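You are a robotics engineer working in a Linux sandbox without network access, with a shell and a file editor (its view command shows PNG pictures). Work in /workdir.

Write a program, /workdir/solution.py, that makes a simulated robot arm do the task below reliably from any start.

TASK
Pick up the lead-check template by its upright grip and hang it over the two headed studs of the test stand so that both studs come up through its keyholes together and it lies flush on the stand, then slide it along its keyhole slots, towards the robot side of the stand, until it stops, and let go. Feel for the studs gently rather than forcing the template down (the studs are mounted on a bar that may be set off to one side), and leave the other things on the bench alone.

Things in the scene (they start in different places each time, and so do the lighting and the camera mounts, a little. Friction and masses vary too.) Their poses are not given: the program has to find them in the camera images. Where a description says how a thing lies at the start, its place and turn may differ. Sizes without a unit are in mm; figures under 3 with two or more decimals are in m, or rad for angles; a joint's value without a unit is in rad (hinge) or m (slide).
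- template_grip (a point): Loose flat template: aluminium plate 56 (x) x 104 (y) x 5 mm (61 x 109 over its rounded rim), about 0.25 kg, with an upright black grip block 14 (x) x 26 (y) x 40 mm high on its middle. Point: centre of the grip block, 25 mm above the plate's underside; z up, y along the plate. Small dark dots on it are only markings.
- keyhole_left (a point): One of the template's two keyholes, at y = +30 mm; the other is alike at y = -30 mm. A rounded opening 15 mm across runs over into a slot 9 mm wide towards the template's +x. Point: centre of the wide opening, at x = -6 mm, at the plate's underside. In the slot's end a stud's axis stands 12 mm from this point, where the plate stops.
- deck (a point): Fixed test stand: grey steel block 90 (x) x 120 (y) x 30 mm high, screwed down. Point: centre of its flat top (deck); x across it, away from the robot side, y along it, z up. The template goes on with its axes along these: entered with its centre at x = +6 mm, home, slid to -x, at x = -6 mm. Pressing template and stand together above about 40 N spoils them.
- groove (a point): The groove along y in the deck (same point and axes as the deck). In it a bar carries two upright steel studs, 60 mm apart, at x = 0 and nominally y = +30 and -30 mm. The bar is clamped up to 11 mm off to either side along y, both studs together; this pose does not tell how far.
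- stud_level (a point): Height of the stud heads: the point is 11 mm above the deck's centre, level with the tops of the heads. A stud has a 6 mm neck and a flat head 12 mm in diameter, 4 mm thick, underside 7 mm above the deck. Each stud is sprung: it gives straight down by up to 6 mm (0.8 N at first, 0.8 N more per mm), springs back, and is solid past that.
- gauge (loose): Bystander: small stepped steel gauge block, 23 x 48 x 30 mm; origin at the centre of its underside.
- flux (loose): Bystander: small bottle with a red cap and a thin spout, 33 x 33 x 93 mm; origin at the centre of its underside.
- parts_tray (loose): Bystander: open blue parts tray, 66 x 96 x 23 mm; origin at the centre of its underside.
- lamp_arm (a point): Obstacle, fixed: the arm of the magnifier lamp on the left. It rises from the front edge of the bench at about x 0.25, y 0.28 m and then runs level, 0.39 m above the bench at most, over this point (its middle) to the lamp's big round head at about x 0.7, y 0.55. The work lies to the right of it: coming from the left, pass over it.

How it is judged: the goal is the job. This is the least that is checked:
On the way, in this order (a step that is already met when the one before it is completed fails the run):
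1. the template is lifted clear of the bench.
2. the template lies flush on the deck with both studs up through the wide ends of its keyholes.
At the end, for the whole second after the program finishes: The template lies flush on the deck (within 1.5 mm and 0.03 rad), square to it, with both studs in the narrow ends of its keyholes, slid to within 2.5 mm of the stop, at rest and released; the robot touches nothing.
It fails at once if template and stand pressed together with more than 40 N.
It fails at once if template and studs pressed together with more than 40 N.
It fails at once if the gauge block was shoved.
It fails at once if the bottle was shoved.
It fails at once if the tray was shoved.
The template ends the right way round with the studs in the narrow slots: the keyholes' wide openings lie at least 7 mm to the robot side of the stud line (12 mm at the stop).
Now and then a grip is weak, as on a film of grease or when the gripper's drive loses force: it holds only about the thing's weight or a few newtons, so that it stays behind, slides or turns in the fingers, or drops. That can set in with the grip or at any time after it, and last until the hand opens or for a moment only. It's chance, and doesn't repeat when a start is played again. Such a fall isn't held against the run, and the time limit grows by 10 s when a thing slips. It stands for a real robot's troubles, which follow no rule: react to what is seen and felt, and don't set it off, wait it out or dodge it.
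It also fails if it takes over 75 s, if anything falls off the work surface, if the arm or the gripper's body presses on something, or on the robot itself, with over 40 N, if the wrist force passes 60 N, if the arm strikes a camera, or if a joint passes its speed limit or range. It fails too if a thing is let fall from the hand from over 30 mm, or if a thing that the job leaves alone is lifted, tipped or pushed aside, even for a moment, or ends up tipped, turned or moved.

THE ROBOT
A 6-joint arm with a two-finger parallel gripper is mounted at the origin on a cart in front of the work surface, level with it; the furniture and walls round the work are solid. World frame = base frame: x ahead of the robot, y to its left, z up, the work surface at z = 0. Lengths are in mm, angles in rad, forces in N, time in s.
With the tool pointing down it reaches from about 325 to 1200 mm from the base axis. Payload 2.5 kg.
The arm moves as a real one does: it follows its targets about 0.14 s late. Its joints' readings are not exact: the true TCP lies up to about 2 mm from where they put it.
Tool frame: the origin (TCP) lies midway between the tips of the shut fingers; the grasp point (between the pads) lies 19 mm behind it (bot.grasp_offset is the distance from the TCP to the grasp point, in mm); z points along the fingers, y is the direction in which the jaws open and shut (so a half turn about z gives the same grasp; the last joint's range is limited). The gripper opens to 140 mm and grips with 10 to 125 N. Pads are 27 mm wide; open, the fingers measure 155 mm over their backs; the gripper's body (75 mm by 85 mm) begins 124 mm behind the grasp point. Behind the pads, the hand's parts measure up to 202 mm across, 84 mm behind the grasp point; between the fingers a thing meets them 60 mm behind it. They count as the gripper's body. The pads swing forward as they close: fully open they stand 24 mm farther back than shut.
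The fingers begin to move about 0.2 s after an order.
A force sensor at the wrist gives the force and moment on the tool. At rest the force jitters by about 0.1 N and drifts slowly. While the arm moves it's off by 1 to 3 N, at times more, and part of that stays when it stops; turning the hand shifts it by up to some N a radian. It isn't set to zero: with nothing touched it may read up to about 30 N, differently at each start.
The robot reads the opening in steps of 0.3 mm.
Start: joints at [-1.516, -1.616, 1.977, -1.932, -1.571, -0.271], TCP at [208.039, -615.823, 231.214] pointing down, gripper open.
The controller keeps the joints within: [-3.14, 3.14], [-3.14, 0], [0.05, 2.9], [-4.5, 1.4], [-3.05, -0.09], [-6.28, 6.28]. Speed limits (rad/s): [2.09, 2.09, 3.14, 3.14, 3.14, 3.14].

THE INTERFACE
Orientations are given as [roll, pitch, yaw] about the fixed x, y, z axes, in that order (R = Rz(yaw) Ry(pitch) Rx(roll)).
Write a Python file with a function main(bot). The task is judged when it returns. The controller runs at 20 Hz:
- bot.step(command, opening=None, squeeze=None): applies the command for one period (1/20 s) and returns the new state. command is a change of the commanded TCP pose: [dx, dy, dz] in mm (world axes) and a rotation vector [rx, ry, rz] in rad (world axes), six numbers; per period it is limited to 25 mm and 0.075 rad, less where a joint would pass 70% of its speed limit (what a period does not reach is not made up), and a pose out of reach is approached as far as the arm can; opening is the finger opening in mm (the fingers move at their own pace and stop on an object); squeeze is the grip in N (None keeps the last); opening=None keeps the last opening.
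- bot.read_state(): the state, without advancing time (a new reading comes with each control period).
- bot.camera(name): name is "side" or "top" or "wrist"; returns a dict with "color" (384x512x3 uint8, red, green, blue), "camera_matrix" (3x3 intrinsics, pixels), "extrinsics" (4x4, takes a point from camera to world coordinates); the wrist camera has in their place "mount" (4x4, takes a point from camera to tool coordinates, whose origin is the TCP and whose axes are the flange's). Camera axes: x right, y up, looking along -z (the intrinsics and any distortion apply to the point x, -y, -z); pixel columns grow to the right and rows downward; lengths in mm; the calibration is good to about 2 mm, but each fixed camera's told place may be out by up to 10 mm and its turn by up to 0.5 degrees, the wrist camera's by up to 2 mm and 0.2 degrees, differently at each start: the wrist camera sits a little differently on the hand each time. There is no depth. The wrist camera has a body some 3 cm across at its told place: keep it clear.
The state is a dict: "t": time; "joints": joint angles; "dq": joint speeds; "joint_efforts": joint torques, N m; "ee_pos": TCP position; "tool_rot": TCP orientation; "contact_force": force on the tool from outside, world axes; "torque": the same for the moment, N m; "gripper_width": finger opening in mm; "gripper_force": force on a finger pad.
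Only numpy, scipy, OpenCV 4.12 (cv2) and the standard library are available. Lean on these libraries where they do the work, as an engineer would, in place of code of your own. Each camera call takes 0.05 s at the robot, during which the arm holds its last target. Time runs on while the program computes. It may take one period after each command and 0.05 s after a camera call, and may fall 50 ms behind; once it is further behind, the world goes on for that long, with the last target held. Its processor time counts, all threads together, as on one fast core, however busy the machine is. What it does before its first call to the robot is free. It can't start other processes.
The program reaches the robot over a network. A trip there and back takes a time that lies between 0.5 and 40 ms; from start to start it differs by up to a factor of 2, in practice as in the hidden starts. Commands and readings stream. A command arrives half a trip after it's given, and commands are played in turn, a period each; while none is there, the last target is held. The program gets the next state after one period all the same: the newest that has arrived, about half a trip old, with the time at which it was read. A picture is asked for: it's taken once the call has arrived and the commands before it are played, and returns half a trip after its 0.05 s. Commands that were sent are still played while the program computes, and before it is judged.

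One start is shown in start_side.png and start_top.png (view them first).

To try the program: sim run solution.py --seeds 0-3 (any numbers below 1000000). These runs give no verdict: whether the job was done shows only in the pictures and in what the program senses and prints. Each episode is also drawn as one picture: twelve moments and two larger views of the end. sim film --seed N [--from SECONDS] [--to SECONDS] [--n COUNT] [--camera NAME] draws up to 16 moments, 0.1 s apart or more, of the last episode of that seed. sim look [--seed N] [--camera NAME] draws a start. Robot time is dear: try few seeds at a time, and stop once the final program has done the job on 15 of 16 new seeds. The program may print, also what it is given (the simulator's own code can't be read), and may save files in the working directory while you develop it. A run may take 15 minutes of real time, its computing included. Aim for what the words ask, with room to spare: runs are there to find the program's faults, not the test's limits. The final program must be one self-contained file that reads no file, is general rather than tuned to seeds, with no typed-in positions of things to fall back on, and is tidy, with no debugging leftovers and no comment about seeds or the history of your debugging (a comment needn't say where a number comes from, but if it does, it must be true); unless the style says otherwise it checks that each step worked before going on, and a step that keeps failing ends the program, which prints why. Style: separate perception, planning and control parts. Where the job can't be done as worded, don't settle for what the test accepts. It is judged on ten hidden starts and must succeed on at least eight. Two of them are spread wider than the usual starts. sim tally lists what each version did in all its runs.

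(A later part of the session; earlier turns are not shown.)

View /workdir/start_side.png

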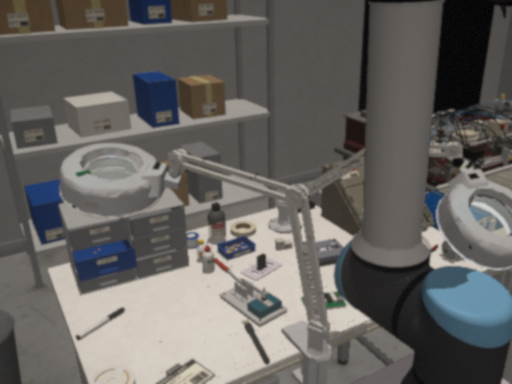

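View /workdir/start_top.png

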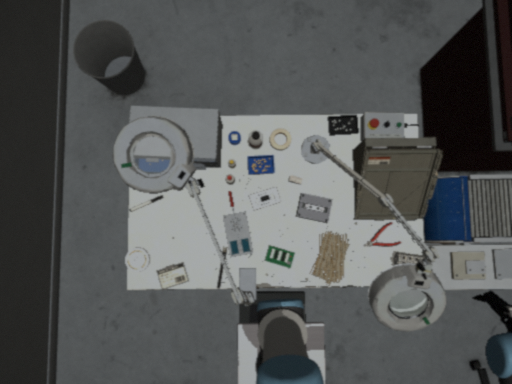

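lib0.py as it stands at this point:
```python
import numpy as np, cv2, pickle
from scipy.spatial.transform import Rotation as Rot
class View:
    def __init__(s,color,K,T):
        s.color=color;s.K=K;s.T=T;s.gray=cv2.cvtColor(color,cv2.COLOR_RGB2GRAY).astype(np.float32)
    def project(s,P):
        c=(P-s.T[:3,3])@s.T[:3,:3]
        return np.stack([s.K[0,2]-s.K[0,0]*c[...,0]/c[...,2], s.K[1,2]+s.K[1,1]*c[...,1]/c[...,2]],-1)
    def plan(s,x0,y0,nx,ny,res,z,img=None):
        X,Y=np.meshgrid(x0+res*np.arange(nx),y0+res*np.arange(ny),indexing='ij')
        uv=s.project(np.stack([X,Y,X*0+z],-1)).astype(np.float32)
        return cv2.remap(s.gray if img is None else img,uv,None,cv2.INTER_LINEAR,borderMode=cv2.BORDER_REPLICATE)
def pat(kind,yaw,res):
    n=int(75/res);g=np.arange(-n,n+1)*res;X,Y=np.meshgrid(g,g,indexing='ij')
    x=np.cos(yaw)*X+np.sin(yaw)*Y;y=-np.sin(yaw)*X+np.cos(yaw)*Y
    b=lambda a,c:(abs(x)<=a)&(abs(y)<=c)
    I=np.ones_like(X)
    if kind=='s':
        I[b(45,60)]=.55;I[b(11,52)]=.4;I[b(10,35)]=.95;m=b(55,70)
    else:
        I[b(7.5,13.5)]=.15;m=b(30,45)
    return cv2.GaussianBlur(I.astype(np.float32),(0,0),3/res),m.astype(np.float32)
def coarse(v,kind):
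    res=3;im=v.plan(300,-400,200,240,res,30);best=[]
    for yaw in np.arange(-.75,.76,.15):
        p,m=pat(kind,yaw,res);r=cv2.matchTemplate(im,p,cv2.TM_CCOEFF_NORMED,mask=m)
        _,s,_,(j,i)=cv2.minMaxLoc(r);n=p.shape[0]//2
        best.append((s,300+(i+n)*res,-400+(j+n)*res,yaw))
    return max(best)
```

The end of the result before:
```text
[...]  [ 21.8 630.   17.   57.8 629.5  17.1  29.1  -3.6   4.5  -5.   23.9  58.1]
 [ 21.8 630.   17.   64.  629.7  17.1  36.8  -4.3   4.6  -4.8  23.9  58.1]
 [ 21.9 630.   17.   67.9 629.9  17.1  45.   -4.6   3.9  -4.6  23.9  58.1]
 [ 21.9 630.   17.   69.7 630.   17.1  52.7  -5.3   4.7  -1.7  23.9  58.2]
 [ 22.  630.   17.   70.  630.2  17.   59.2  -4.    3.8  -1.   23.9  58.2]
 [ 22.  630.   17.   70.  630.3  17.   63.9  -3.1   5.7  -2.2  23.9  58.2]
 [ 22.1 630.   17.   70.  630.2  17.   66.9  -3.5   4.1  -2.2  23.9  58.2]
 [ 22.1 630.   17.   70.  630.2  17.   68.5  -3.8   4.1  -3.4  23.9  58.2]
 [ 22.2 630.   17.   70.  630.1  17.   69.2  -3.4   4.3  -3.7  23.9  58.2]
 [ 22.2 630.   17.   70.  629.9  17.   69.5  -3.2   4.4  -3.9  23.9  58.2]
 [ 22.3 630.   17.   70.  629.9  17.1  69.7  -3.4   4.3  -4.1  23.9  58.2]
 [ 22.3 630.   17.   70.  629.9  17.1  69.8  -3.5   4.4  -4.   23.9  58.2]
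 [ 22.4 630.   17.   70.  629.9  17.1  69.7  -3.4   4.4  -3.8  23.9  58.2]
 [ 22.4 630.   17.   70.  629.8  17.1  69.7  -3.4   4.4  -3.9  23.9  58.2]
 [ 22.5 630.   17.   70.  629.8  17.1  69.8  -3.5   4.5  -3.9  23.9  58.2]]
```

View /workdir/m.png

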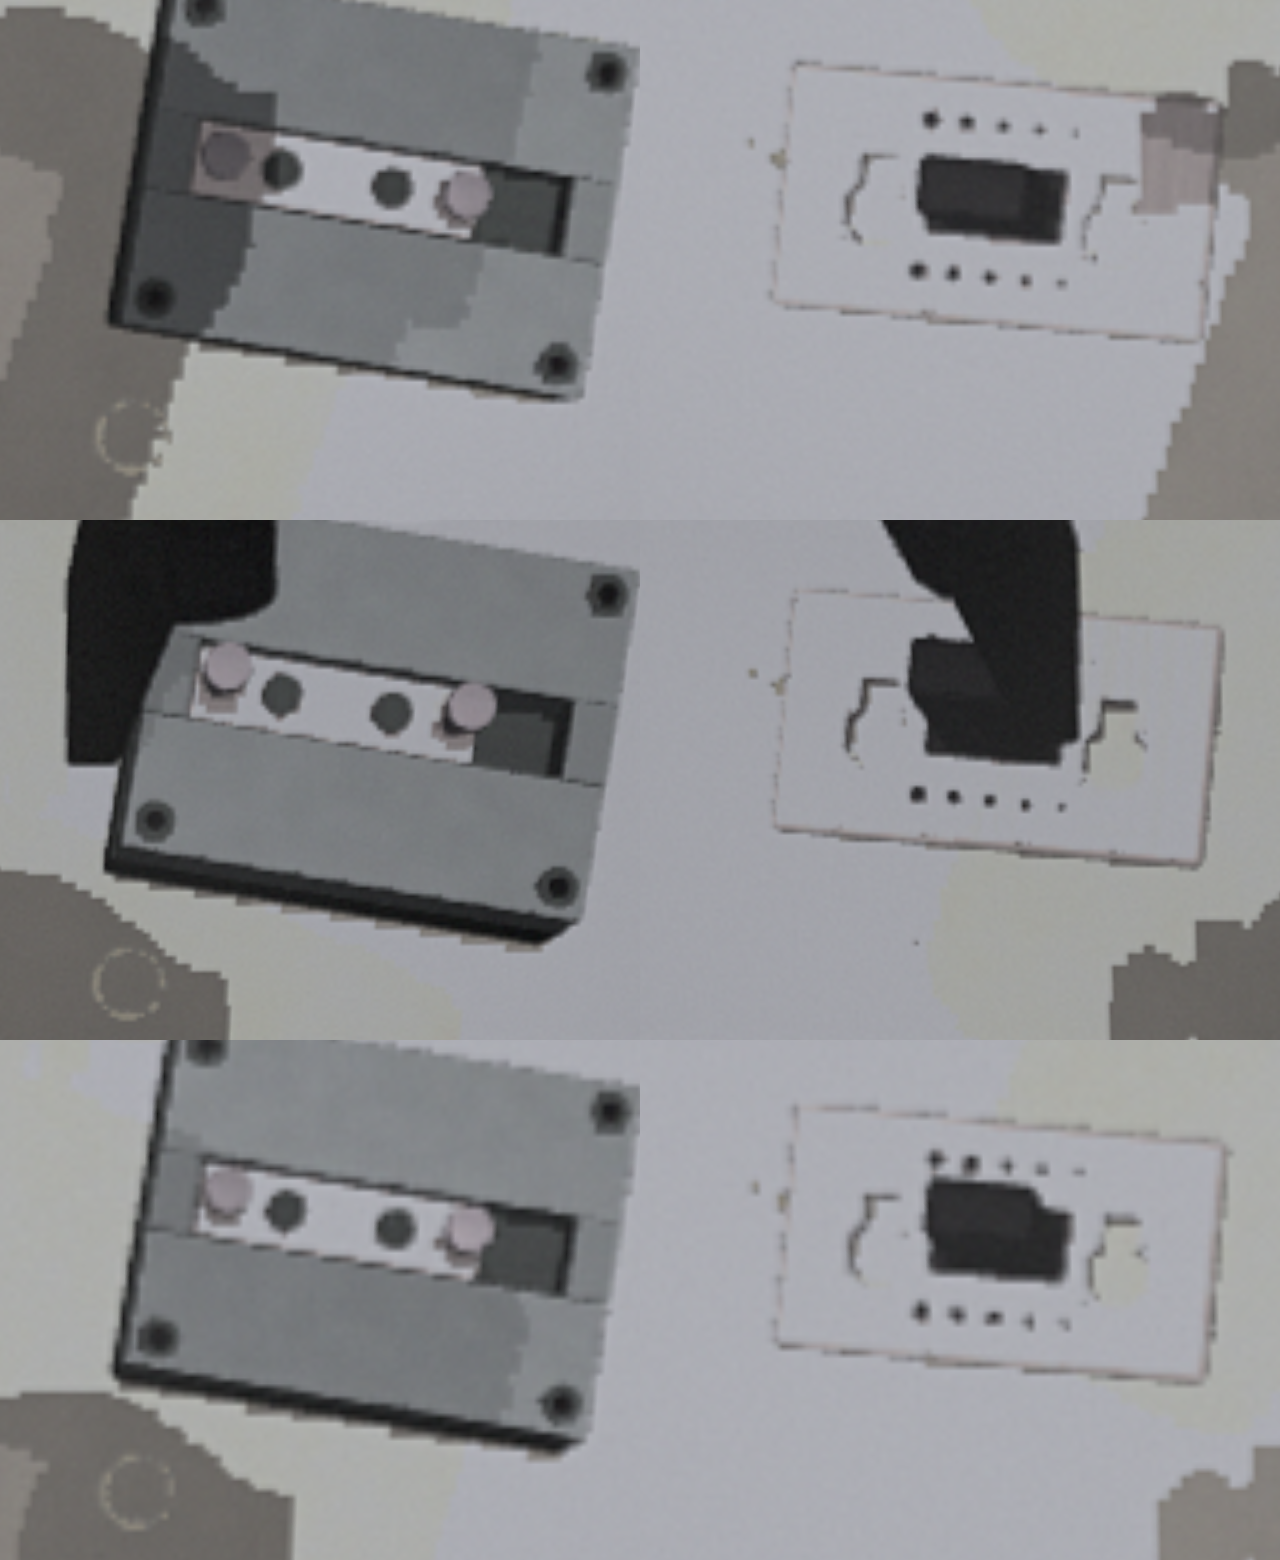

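```bash
cd /workdir; cat > t.py <<'E'
from lib0 import *
from scipy import ndimage as ndi
from scipy.optimize import least_squares
np.set_printoptions(precision=2,suppress=True,linewidth=150)
D=pickle.load(open('d_630_-169.pk','rb'))
V={k:View(d['color'],d['K'],d['T']) for k,d in D.items() if isinstance(d,dict) and k!='top'}
def hat(v,size,z):
    px=size*v.K[0,0]/(v.T[2,3]-z);n=int(px/2+.5)*2+1
    g=np.log(cv2.GaussianBlur(v.gray,(0,0),.5)+6)
    return cv2.morphologyEx(g,cv2.MORPH_BLACKHAT,cv2.getStructuringElement(cv2.MORPH_ELLIPSE,(n,n))),px
def cen(h,uv,r):
    for it in range(4):
        Y,X=np.mgrid[:384,:512];m=(X-uv[0])**2+(Y-uv[1])**2<r*r
        if not m.any():return None
        w=np.clip(h[m]-.35*h[m].max(),0,None);uv=np.array([w@X[m],w@Y[m]])/w.sum()
    return uv,h[m].max(),h[m].sum()
def tri(P,size,r,keys):
    obs=[]
    for k in keys:
        v=V[k];h,px=hat(v,size,P[2]);uv=v.project(P);c=cen(h,uv,r*px/size)
        if c and c[1]>.15:obs.append((v,c[0],c[2]*(size/px)**2,c[1]))
    f=lambda p:np.concatenate([o[0].project(p)-o[1] for o in obs])
    r=least_squares(f,P,loss='soft_l1',f_scale=.3);print(r.x,r.fun,np.array([o[2] for o in obs]));return r.x
def Rz(a):return Rot.from_euler('z',a).as_matrix()
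S=[tri(np.array([643,-169.5,29])+Rz(-.165)@[x,y,0],8,4.5,['hi','L0','L1','L2','mid']) for x in(-37,37) for y in (-51,51)]
B=[tri(np.array([646.8,-184.2,25])+Rz(-.165)@[0,y,0],13,6.5,['hi','L0','L1','L2','mid']) for y in (0,28)]
S=np.array(S);c=S.mean(0);d=S[1]+S[3]-S[0]-S[2];yaw=np.arctan2(-d[0],d[1]);print(c,yaw);print((S-c)@Rz(yaw),(np.array(B)-c)@Rz(yaw))
S=np.array([tri(np.array([645,20.5,4])+Rz(-.085)@[x,y,0],6.5,3.5,['hi','L0','L1','L2']+(['mid','t0','t1'] if x<0 else [])) for x in(-19,19) for y in (-18,-9,0,9,18)])
c=S.mean(0);d=S[4]+S[9]-S[0]-S[5];yaw=np.arctan2(-d[0],d[1]);print(c,yaw);print((S-c)@Rz(yaw))
cv2.imwrite('m.png',np.vstack([np.hstack([hat(V[k],s,20)[0]*300 for s in (6.5,8,13)]) for k in ('hi','L2','t5')]))
E
python3 t.py
```

View /workdir/m.png

```text
[ 594.08 -212.72   27.75] [ 0.58 -0.01 -0.58 -2.3  -0.21  0.32  0.38 -1.02 -0.06  2.75] [44.42  5.62 37.48 14.52 51.26]
[ 614.7  -116.76    7.46] [ 1.13  0.55 -0.42  0.37  1.24  0.9  -0.63 -1.53  0.   -6.74] [33.75  5.8  24.9  21.92 26.37]
[ 668.44 -224.     28.77] [0. 0.] [2.74]
[ 696.33 -129.95   -1.  ] [ 0.08  1.39  0.25  0.09  0.24 -2.91 -0.31  2.53 -0.17 -2.8 ] [17.83 24.89 21.64 26.    4.05]
[ 646.31 -184.18   25.6 ] [ 0.34 -0.09 -0.29 -0.11  0.07 -0.03 -0.19 -0.03  0.08  0.23] [64.44 58.48 62.94 77.92 63.14]
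[ 650.87 -156.37   25.49] [ 0.49 -0.16 -0.28 -0.11  0.15 -0.07 -0.77  0.09  0.11  0.17] [63.62 58.84 63.06 54.96 60.97]
[ 643.39 -170.86   15.74] -0.24998644796802405
[[-37.42 -52.76  12.01]
 [-41.18  45.32  -8.29]
 [ 37.42 -45.29  13.02]
 [ 41.18  52.73 -16.75]] [[  6.13 -12.18   9.86]
 [  3.67  15.89   9.75]]
[625.13   4.36  -0.51] [ 0.88 -0.01 -0.16 -0.05  0.28 -0.11  0.14  0.19 -0.07 -0.08  0.06 -0.29 -0.38  0.36] [3.64 4.85 3.37 4.28 4.27 3.52 3.67]
[626.07  13.47  -0.51] [ 0.9  -0.2  -0.09  0.13  0.34 -0.1   0.22  0.27 -0.08 -0.22 -0.01 -0.26 -0.34  0.47] [7.62 6.38 5.4  6.38 5.71 7.13 6.53]
[626.95  22.65  -0.75] [ 0.87 -0.1  -0.17  0.09  0.27 -0.27  0.19  0.15 -0.04 -0.39  0.06 -0.09 -0.51  0.49] [7.81 9.49 7.71 8.21 7.94 9.91 9.45]
[627.78  31.74  -0.95] [ 0.89 -0.13 -0.16  0.04  0.29 -0.15  0.2   0.16 -0.1  -0.29  0.05 -0.09 -0.35  0.38] [11.11 12.74  9.85 12.68 12.07 14.17 11.9 ]
Traceback (most recent call last):
  File "/workdir/t.py", line 28, in <module>
    S=np.array([tri(np.array([645,20.5,4])+Rz(-.085)@[x,y,0],6.5,3.5,['hi','L0','L1','L2']+(['mid','t0','t1'] if x<0 else [])) for x in(-19,19) for y in (-18,-9,0,9,18)])
                ~~~^^^^^^^^^^^^^^^^^^^^^^^^^^^^^^^^^^^^^^^^^^^^^^^^^^^^^^^^^^^^^^^^^^^^^^^^^^^^^^^^^^^^^^^^^^^^^^^^^^^^^^^^^^^
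  File "/workdir/t.py", line 23, in tri
    r=least_squares(f,P,loss='soft_l1',f_scale=.3);print(r.x,r.fun,np.array([o[2] for o in obs]));return r.x
  File "/workdir/t.py", line 22, in <lambda>
    f=lambda p:np.concatenate([o[0].project(p)-o[1] for o in obs])
               ~~~~~~~~~~~~~~^^^^^^^^^^^^^^^^^^^^^^^^^^^^^^^^^^^^^
ValueError: need at least one array to concatenate
```

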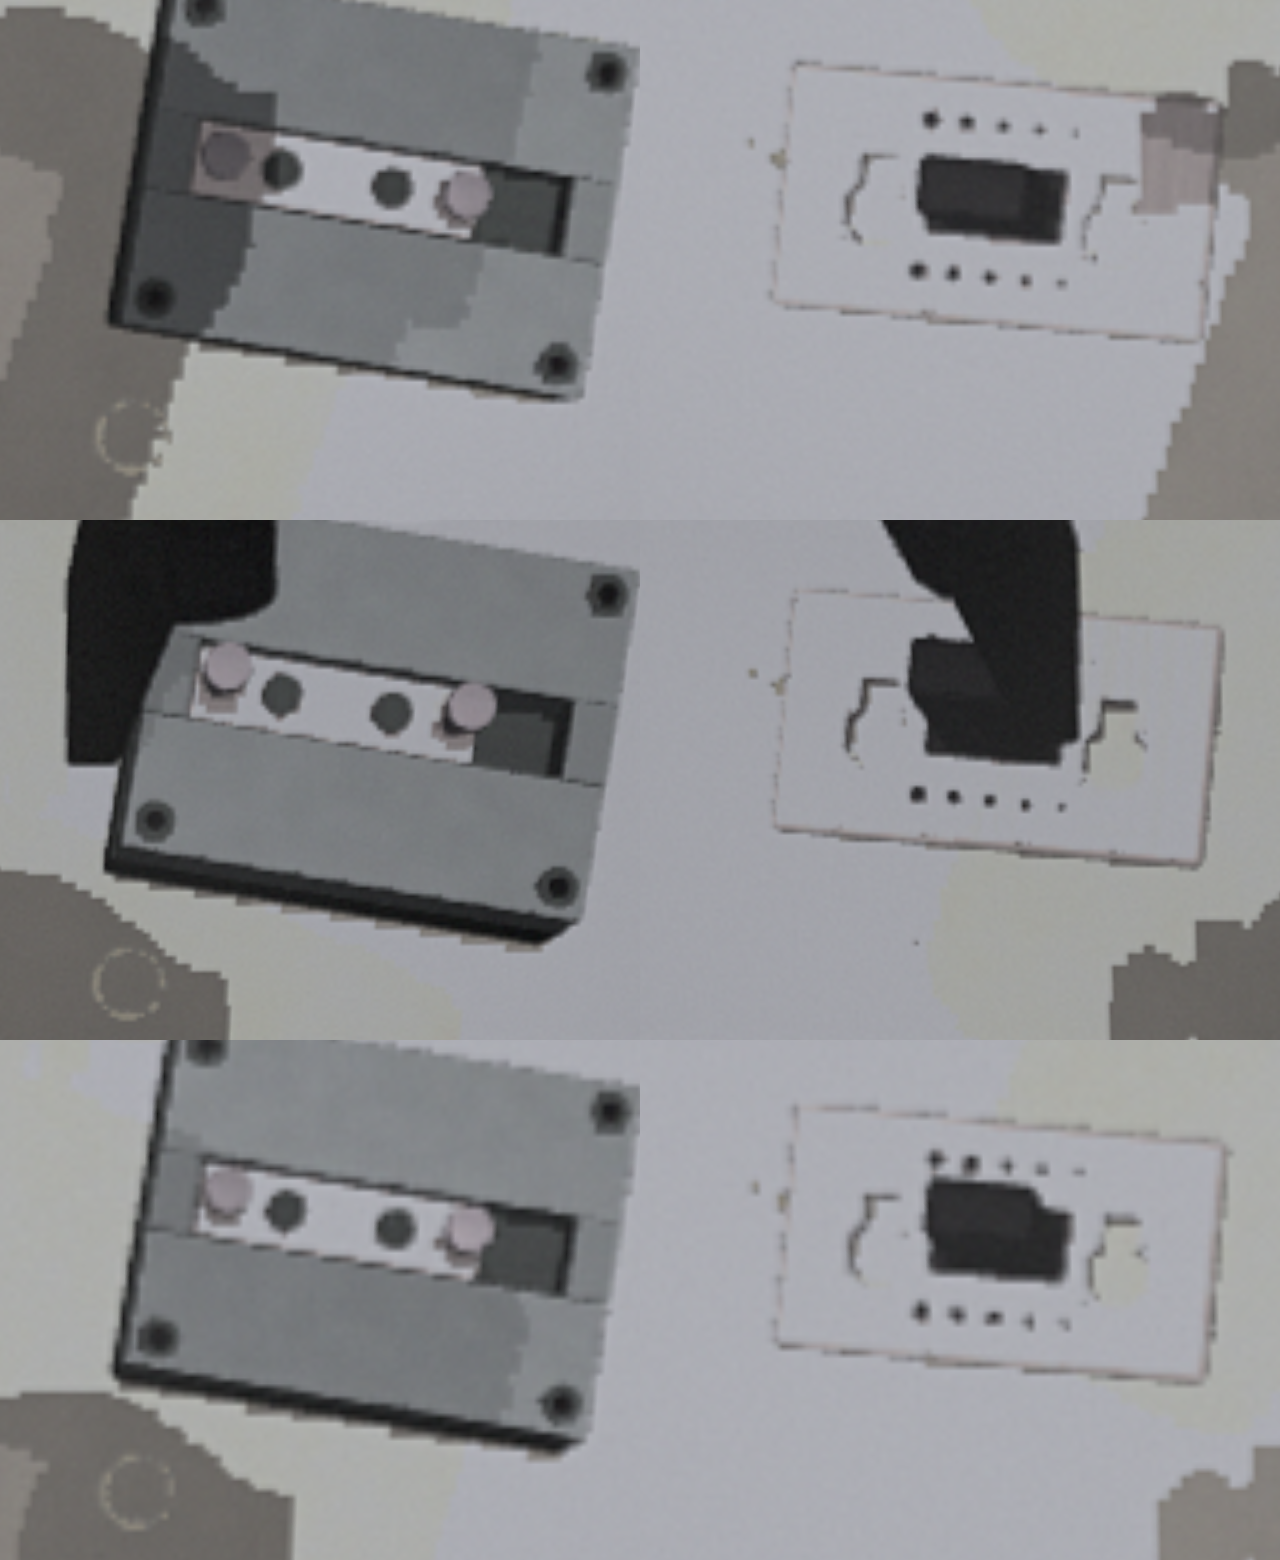

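```bash
cd /workdir; cat > t.py <<'E'
from lib0 import *
from scipy import ndimage as ndi
from scipy.optimize import least_squares
np.set_printoptions(precision=2,suppress=True,linewidth=150)
D=pickle.load(open('d_630_-169.pk','rb'))
V={k:View(d['color'],d['K'],d['T']) for k,d in D.items() if isinstance(d,dict) and k!='top'}
def spots(v,size,z):
    px=size*v.K[0,0]/(v.T[2,3]-z);n=int(px/2+.5)*2+1
    g=np.log(cv2.GaussianBlur(v.gray,(0,0),.5)+6)
    h=cv2.morphologyEx(g,cv2.MORPH_BLACKHAT,cv2.getStructuringElement(cv2.MORPH_ELLIPSE,(n,n)))
    s=cv2.GaussianBlur(h,(0,0),n/6);pk=(s==cv2.dilate(s,np.ones((n,n),np.uint8)))&(s>.08);out=[]
    r=n//2+1;Y,X=np.mgrid[-r:r+1,-r:r+1]
    for y,x in np.argwhere(pk[r:-r,r:-r])+r:
        p=h[y-r:y+r+1,x-r:x+r+1]*(X*X+Y*Y<=r*r);w=np.clip(p-.4*p.max(),0,None);w/=w.sum()
        c=np.array([(w*X).sum(),(w*Y).sum()]);d=np.stack([X-c[0],Y-c[1]]).reshape(2,-1);e=np.linalg.eigvalsh((d*w.ravel())@d.T)+.15
        if e[1]<2*e[0]:out.append([x+c[0],y+c[1],p.max()])
    return np.array(out),h
def Rz(a):return Rot.from_euler('z',a).as_matrix()
P=[(np.array([643,-169.5,26])+Rz(-.165)@[x,y,0],8) for x in(-37,37) for y in (-51,51)]
P+=[(np.array([646.5,-184.2,25])+Rz(-.165)@[0,y,0],13) for y in (0,28)]
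P+=[(np.array([645.8,21,0])+Rz(-.095)@[x,y,0],6.5) for x in(-19,19) for y in (-18,-9,0,9,18)]
obs=[];ims=[]
for k in ['hi','L0','L1','L2','mid','s0','s1','t0','t1','t2']:
    v=V[k];S={s:spots(v,s,15) for s in (6.5,8,13)}
    for i,(p,s) in enumerate(P):
        sp=S[s][0];d=np.linalg.norm(sp[:,:2]-v.project(p),axis=1);j=d.argmin()
        if d[j]<4:obs.append((k,i,sp[j,:2]))
    if k in('hi','L2','s1'):
        row=[]
        for s in S:
            im=cv2.cvtColor(np.clip(S[s][1]*300,0,255).astype(np.uint8),cv2.COLOR_GRAY2BGR)
            for x,y,_ in S[s][0]:cv2.circle(im,(int(x+.5),int(y+.5)),7,(0,0,255))
            row.append(im)
        ims.append(np.hstack(row))
cv2.imwrite('m.png',np.vstack(ims))
def res(x,use):
    X=x[:48].reshape(-1,3);c=x[48:]*use;o=[]
    for k,i,uv in obs:
        v=V[k];q=Rot.from_rotvec(c[:3]*.0035).apply((X[i]-v.T[:3,3])@v.T[:3,:3]);n=np.array([-q[0]/q[2],q[1]/q[2]])
        o+=list(n*(1+c[4]*.05*n@n)*v.K[0,0]*(1+c[3]*.01)+v.K[:2,2]+c[5:7]-uv)
    return np.r_[o,x[48:]*.1]
for use in ([1,1,1,0,0,0,0],[1,1,1,1,0,0,0],[1,1,1,0,1,0,0],[1]*7):
    r=least_squares(res,np.r_[np.ravel([p for p,_ in P]),np.zeros(7)],args=(np.array(use),),loss='soft_l1',f_scale=.3)
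    print(len(obs),r.cost,np.median(abs(r.fun)),r.x[48:]);X=r.x[:48].reshape(-1,3)
    S=X[:4];c=S.mean(0);d=S[1]+S[3]-S[0]-S[2];yaw=np.arctan2(-d[0],d[1]);print(c,yaw);print(((X[:6]-c)@Rz(yaw)).T)
    S=X[6:];c=S.mean(0);d=S[4]+S[9]-S[0]-S[5];yaw=np.arctan2(-d[0],d[1]);print(c,yaw);print(((S-c)@Rz(yaw)).T)
E
python3 t.py
```

View /workdir/m.png

```text
61 3.0900577947670587 0.12031315697811351 [-0.51  1.34 -0.39  0.    0.    0.    0.  ]
[ 640.88 -159.22   30.32] -0.046815724310287264
[[-40.81 -37.48  40.81  37.48   5.32   8.52]
 [-30.68  54.79 -58.1   33.98 -21.99   5.91]
 [ -0.34  -7.73   2.1    5.97  -3.71  -3.72]]
[644.84  21.91   2.46] -0.23523693615955954
[[-17.41 -18.44 -19.8  -21.09  -7.61  20.21  19.12  17.9   16.72  10.41]
 [-20.57 -11.53  -2.55   6.38  10.54 -15.    -6.06   2.94  12.31  23.53]
 [  1.6    0.72   0.76   0.56  -9.48   1.58   0.91   1.84   0.58   0.93]]
61 3.021844145128459 0.11307034144829231 [-0.5   1.19 -0.38 -0.31  0.    0.    0.  ]
[ 624.02 -181.3    11.98] -0.14455966251701935
[[-35.87 -56.86  35.87  56.86  20.64  21.09]
 [-29.41  34.51 -69.93  64.83   2.57  30.66]
 [-44.33  29.48   5.65   9.19  16.1   16.1 ]]
[640.53  21.25   6.65] 0.3582547496432031
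[[-21.96 -17.83 -13.95 -10.04 -27.83  12.3   16.25  20.28  24.62  18.17]
 [ -8.26  -0.18   8.02  16.13  27.63 -24.7  -16.77  -8.62  -0.08   6.84]
 [ -1.63  -2.22  -2.15  -2.3   -0.77  -1.58  -1.56  -0.67  -2.35  15.23]]
61 2.9518837264373667 0.11798574243186977 [-0.44  1.38 -0.42 -0.    0.18  0.    0.  ]
[ 640.3  -168.25   27.65] -0.09383218035240375
[[-37.69 -40.61  37.69  40.61   6.29   8.16]
 [-49.64  57.08 -53.63  46.18 -12.56  15.45]
 [ 11.27  -7.05  -4.54   0.32  -1.29  -1.26]]
[644.85  22.93   1.42] -0.16319613240418943
[[-18.37 -18.76 -19.43 -20.05 -12.92  19.58  19.13  18.61  18.09  14.13]
 [-20.18 -11.07  -1.97   7.07  14.77 -17.2   -8.16   0.97  10.22  25.56]
 [  1.79   0.96   0.9    0.59  -2.47   1.5    0.74   1.4    0.82  -6.21]]
61 2.7308966804273127 0.09980402418131007 [ 0.09  0.36 -0.43 -0.68  0.18 -1.12  0.67]
[ 644.24 -150.68   32.22] -0.4241489981735597
[[-68.86 -35.66  68.86  35.66  13.22   5.9 ]
 [-29.93  68.35 -83.44  45.03 -28.28  -1.14]
 [ 38.78 -12.94  -6.4  -19.44  -2.54  -2.57]]
[646.62  19.82   0.19] -0.6275762947391204
[[-10.78 -15.34 -20.02 -24.62  13.7   21.74  17.28  12.73   8.07  -2.74]
 [-25.23 -17.36  -9.54  -1.76  -6.4   -5.6    1.99   9.98  18.14  35.78]
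 [  4.67   4.48   4.45   4.17 -24.49   4.47   4.93   5.31   4.39 -12.38]]
```

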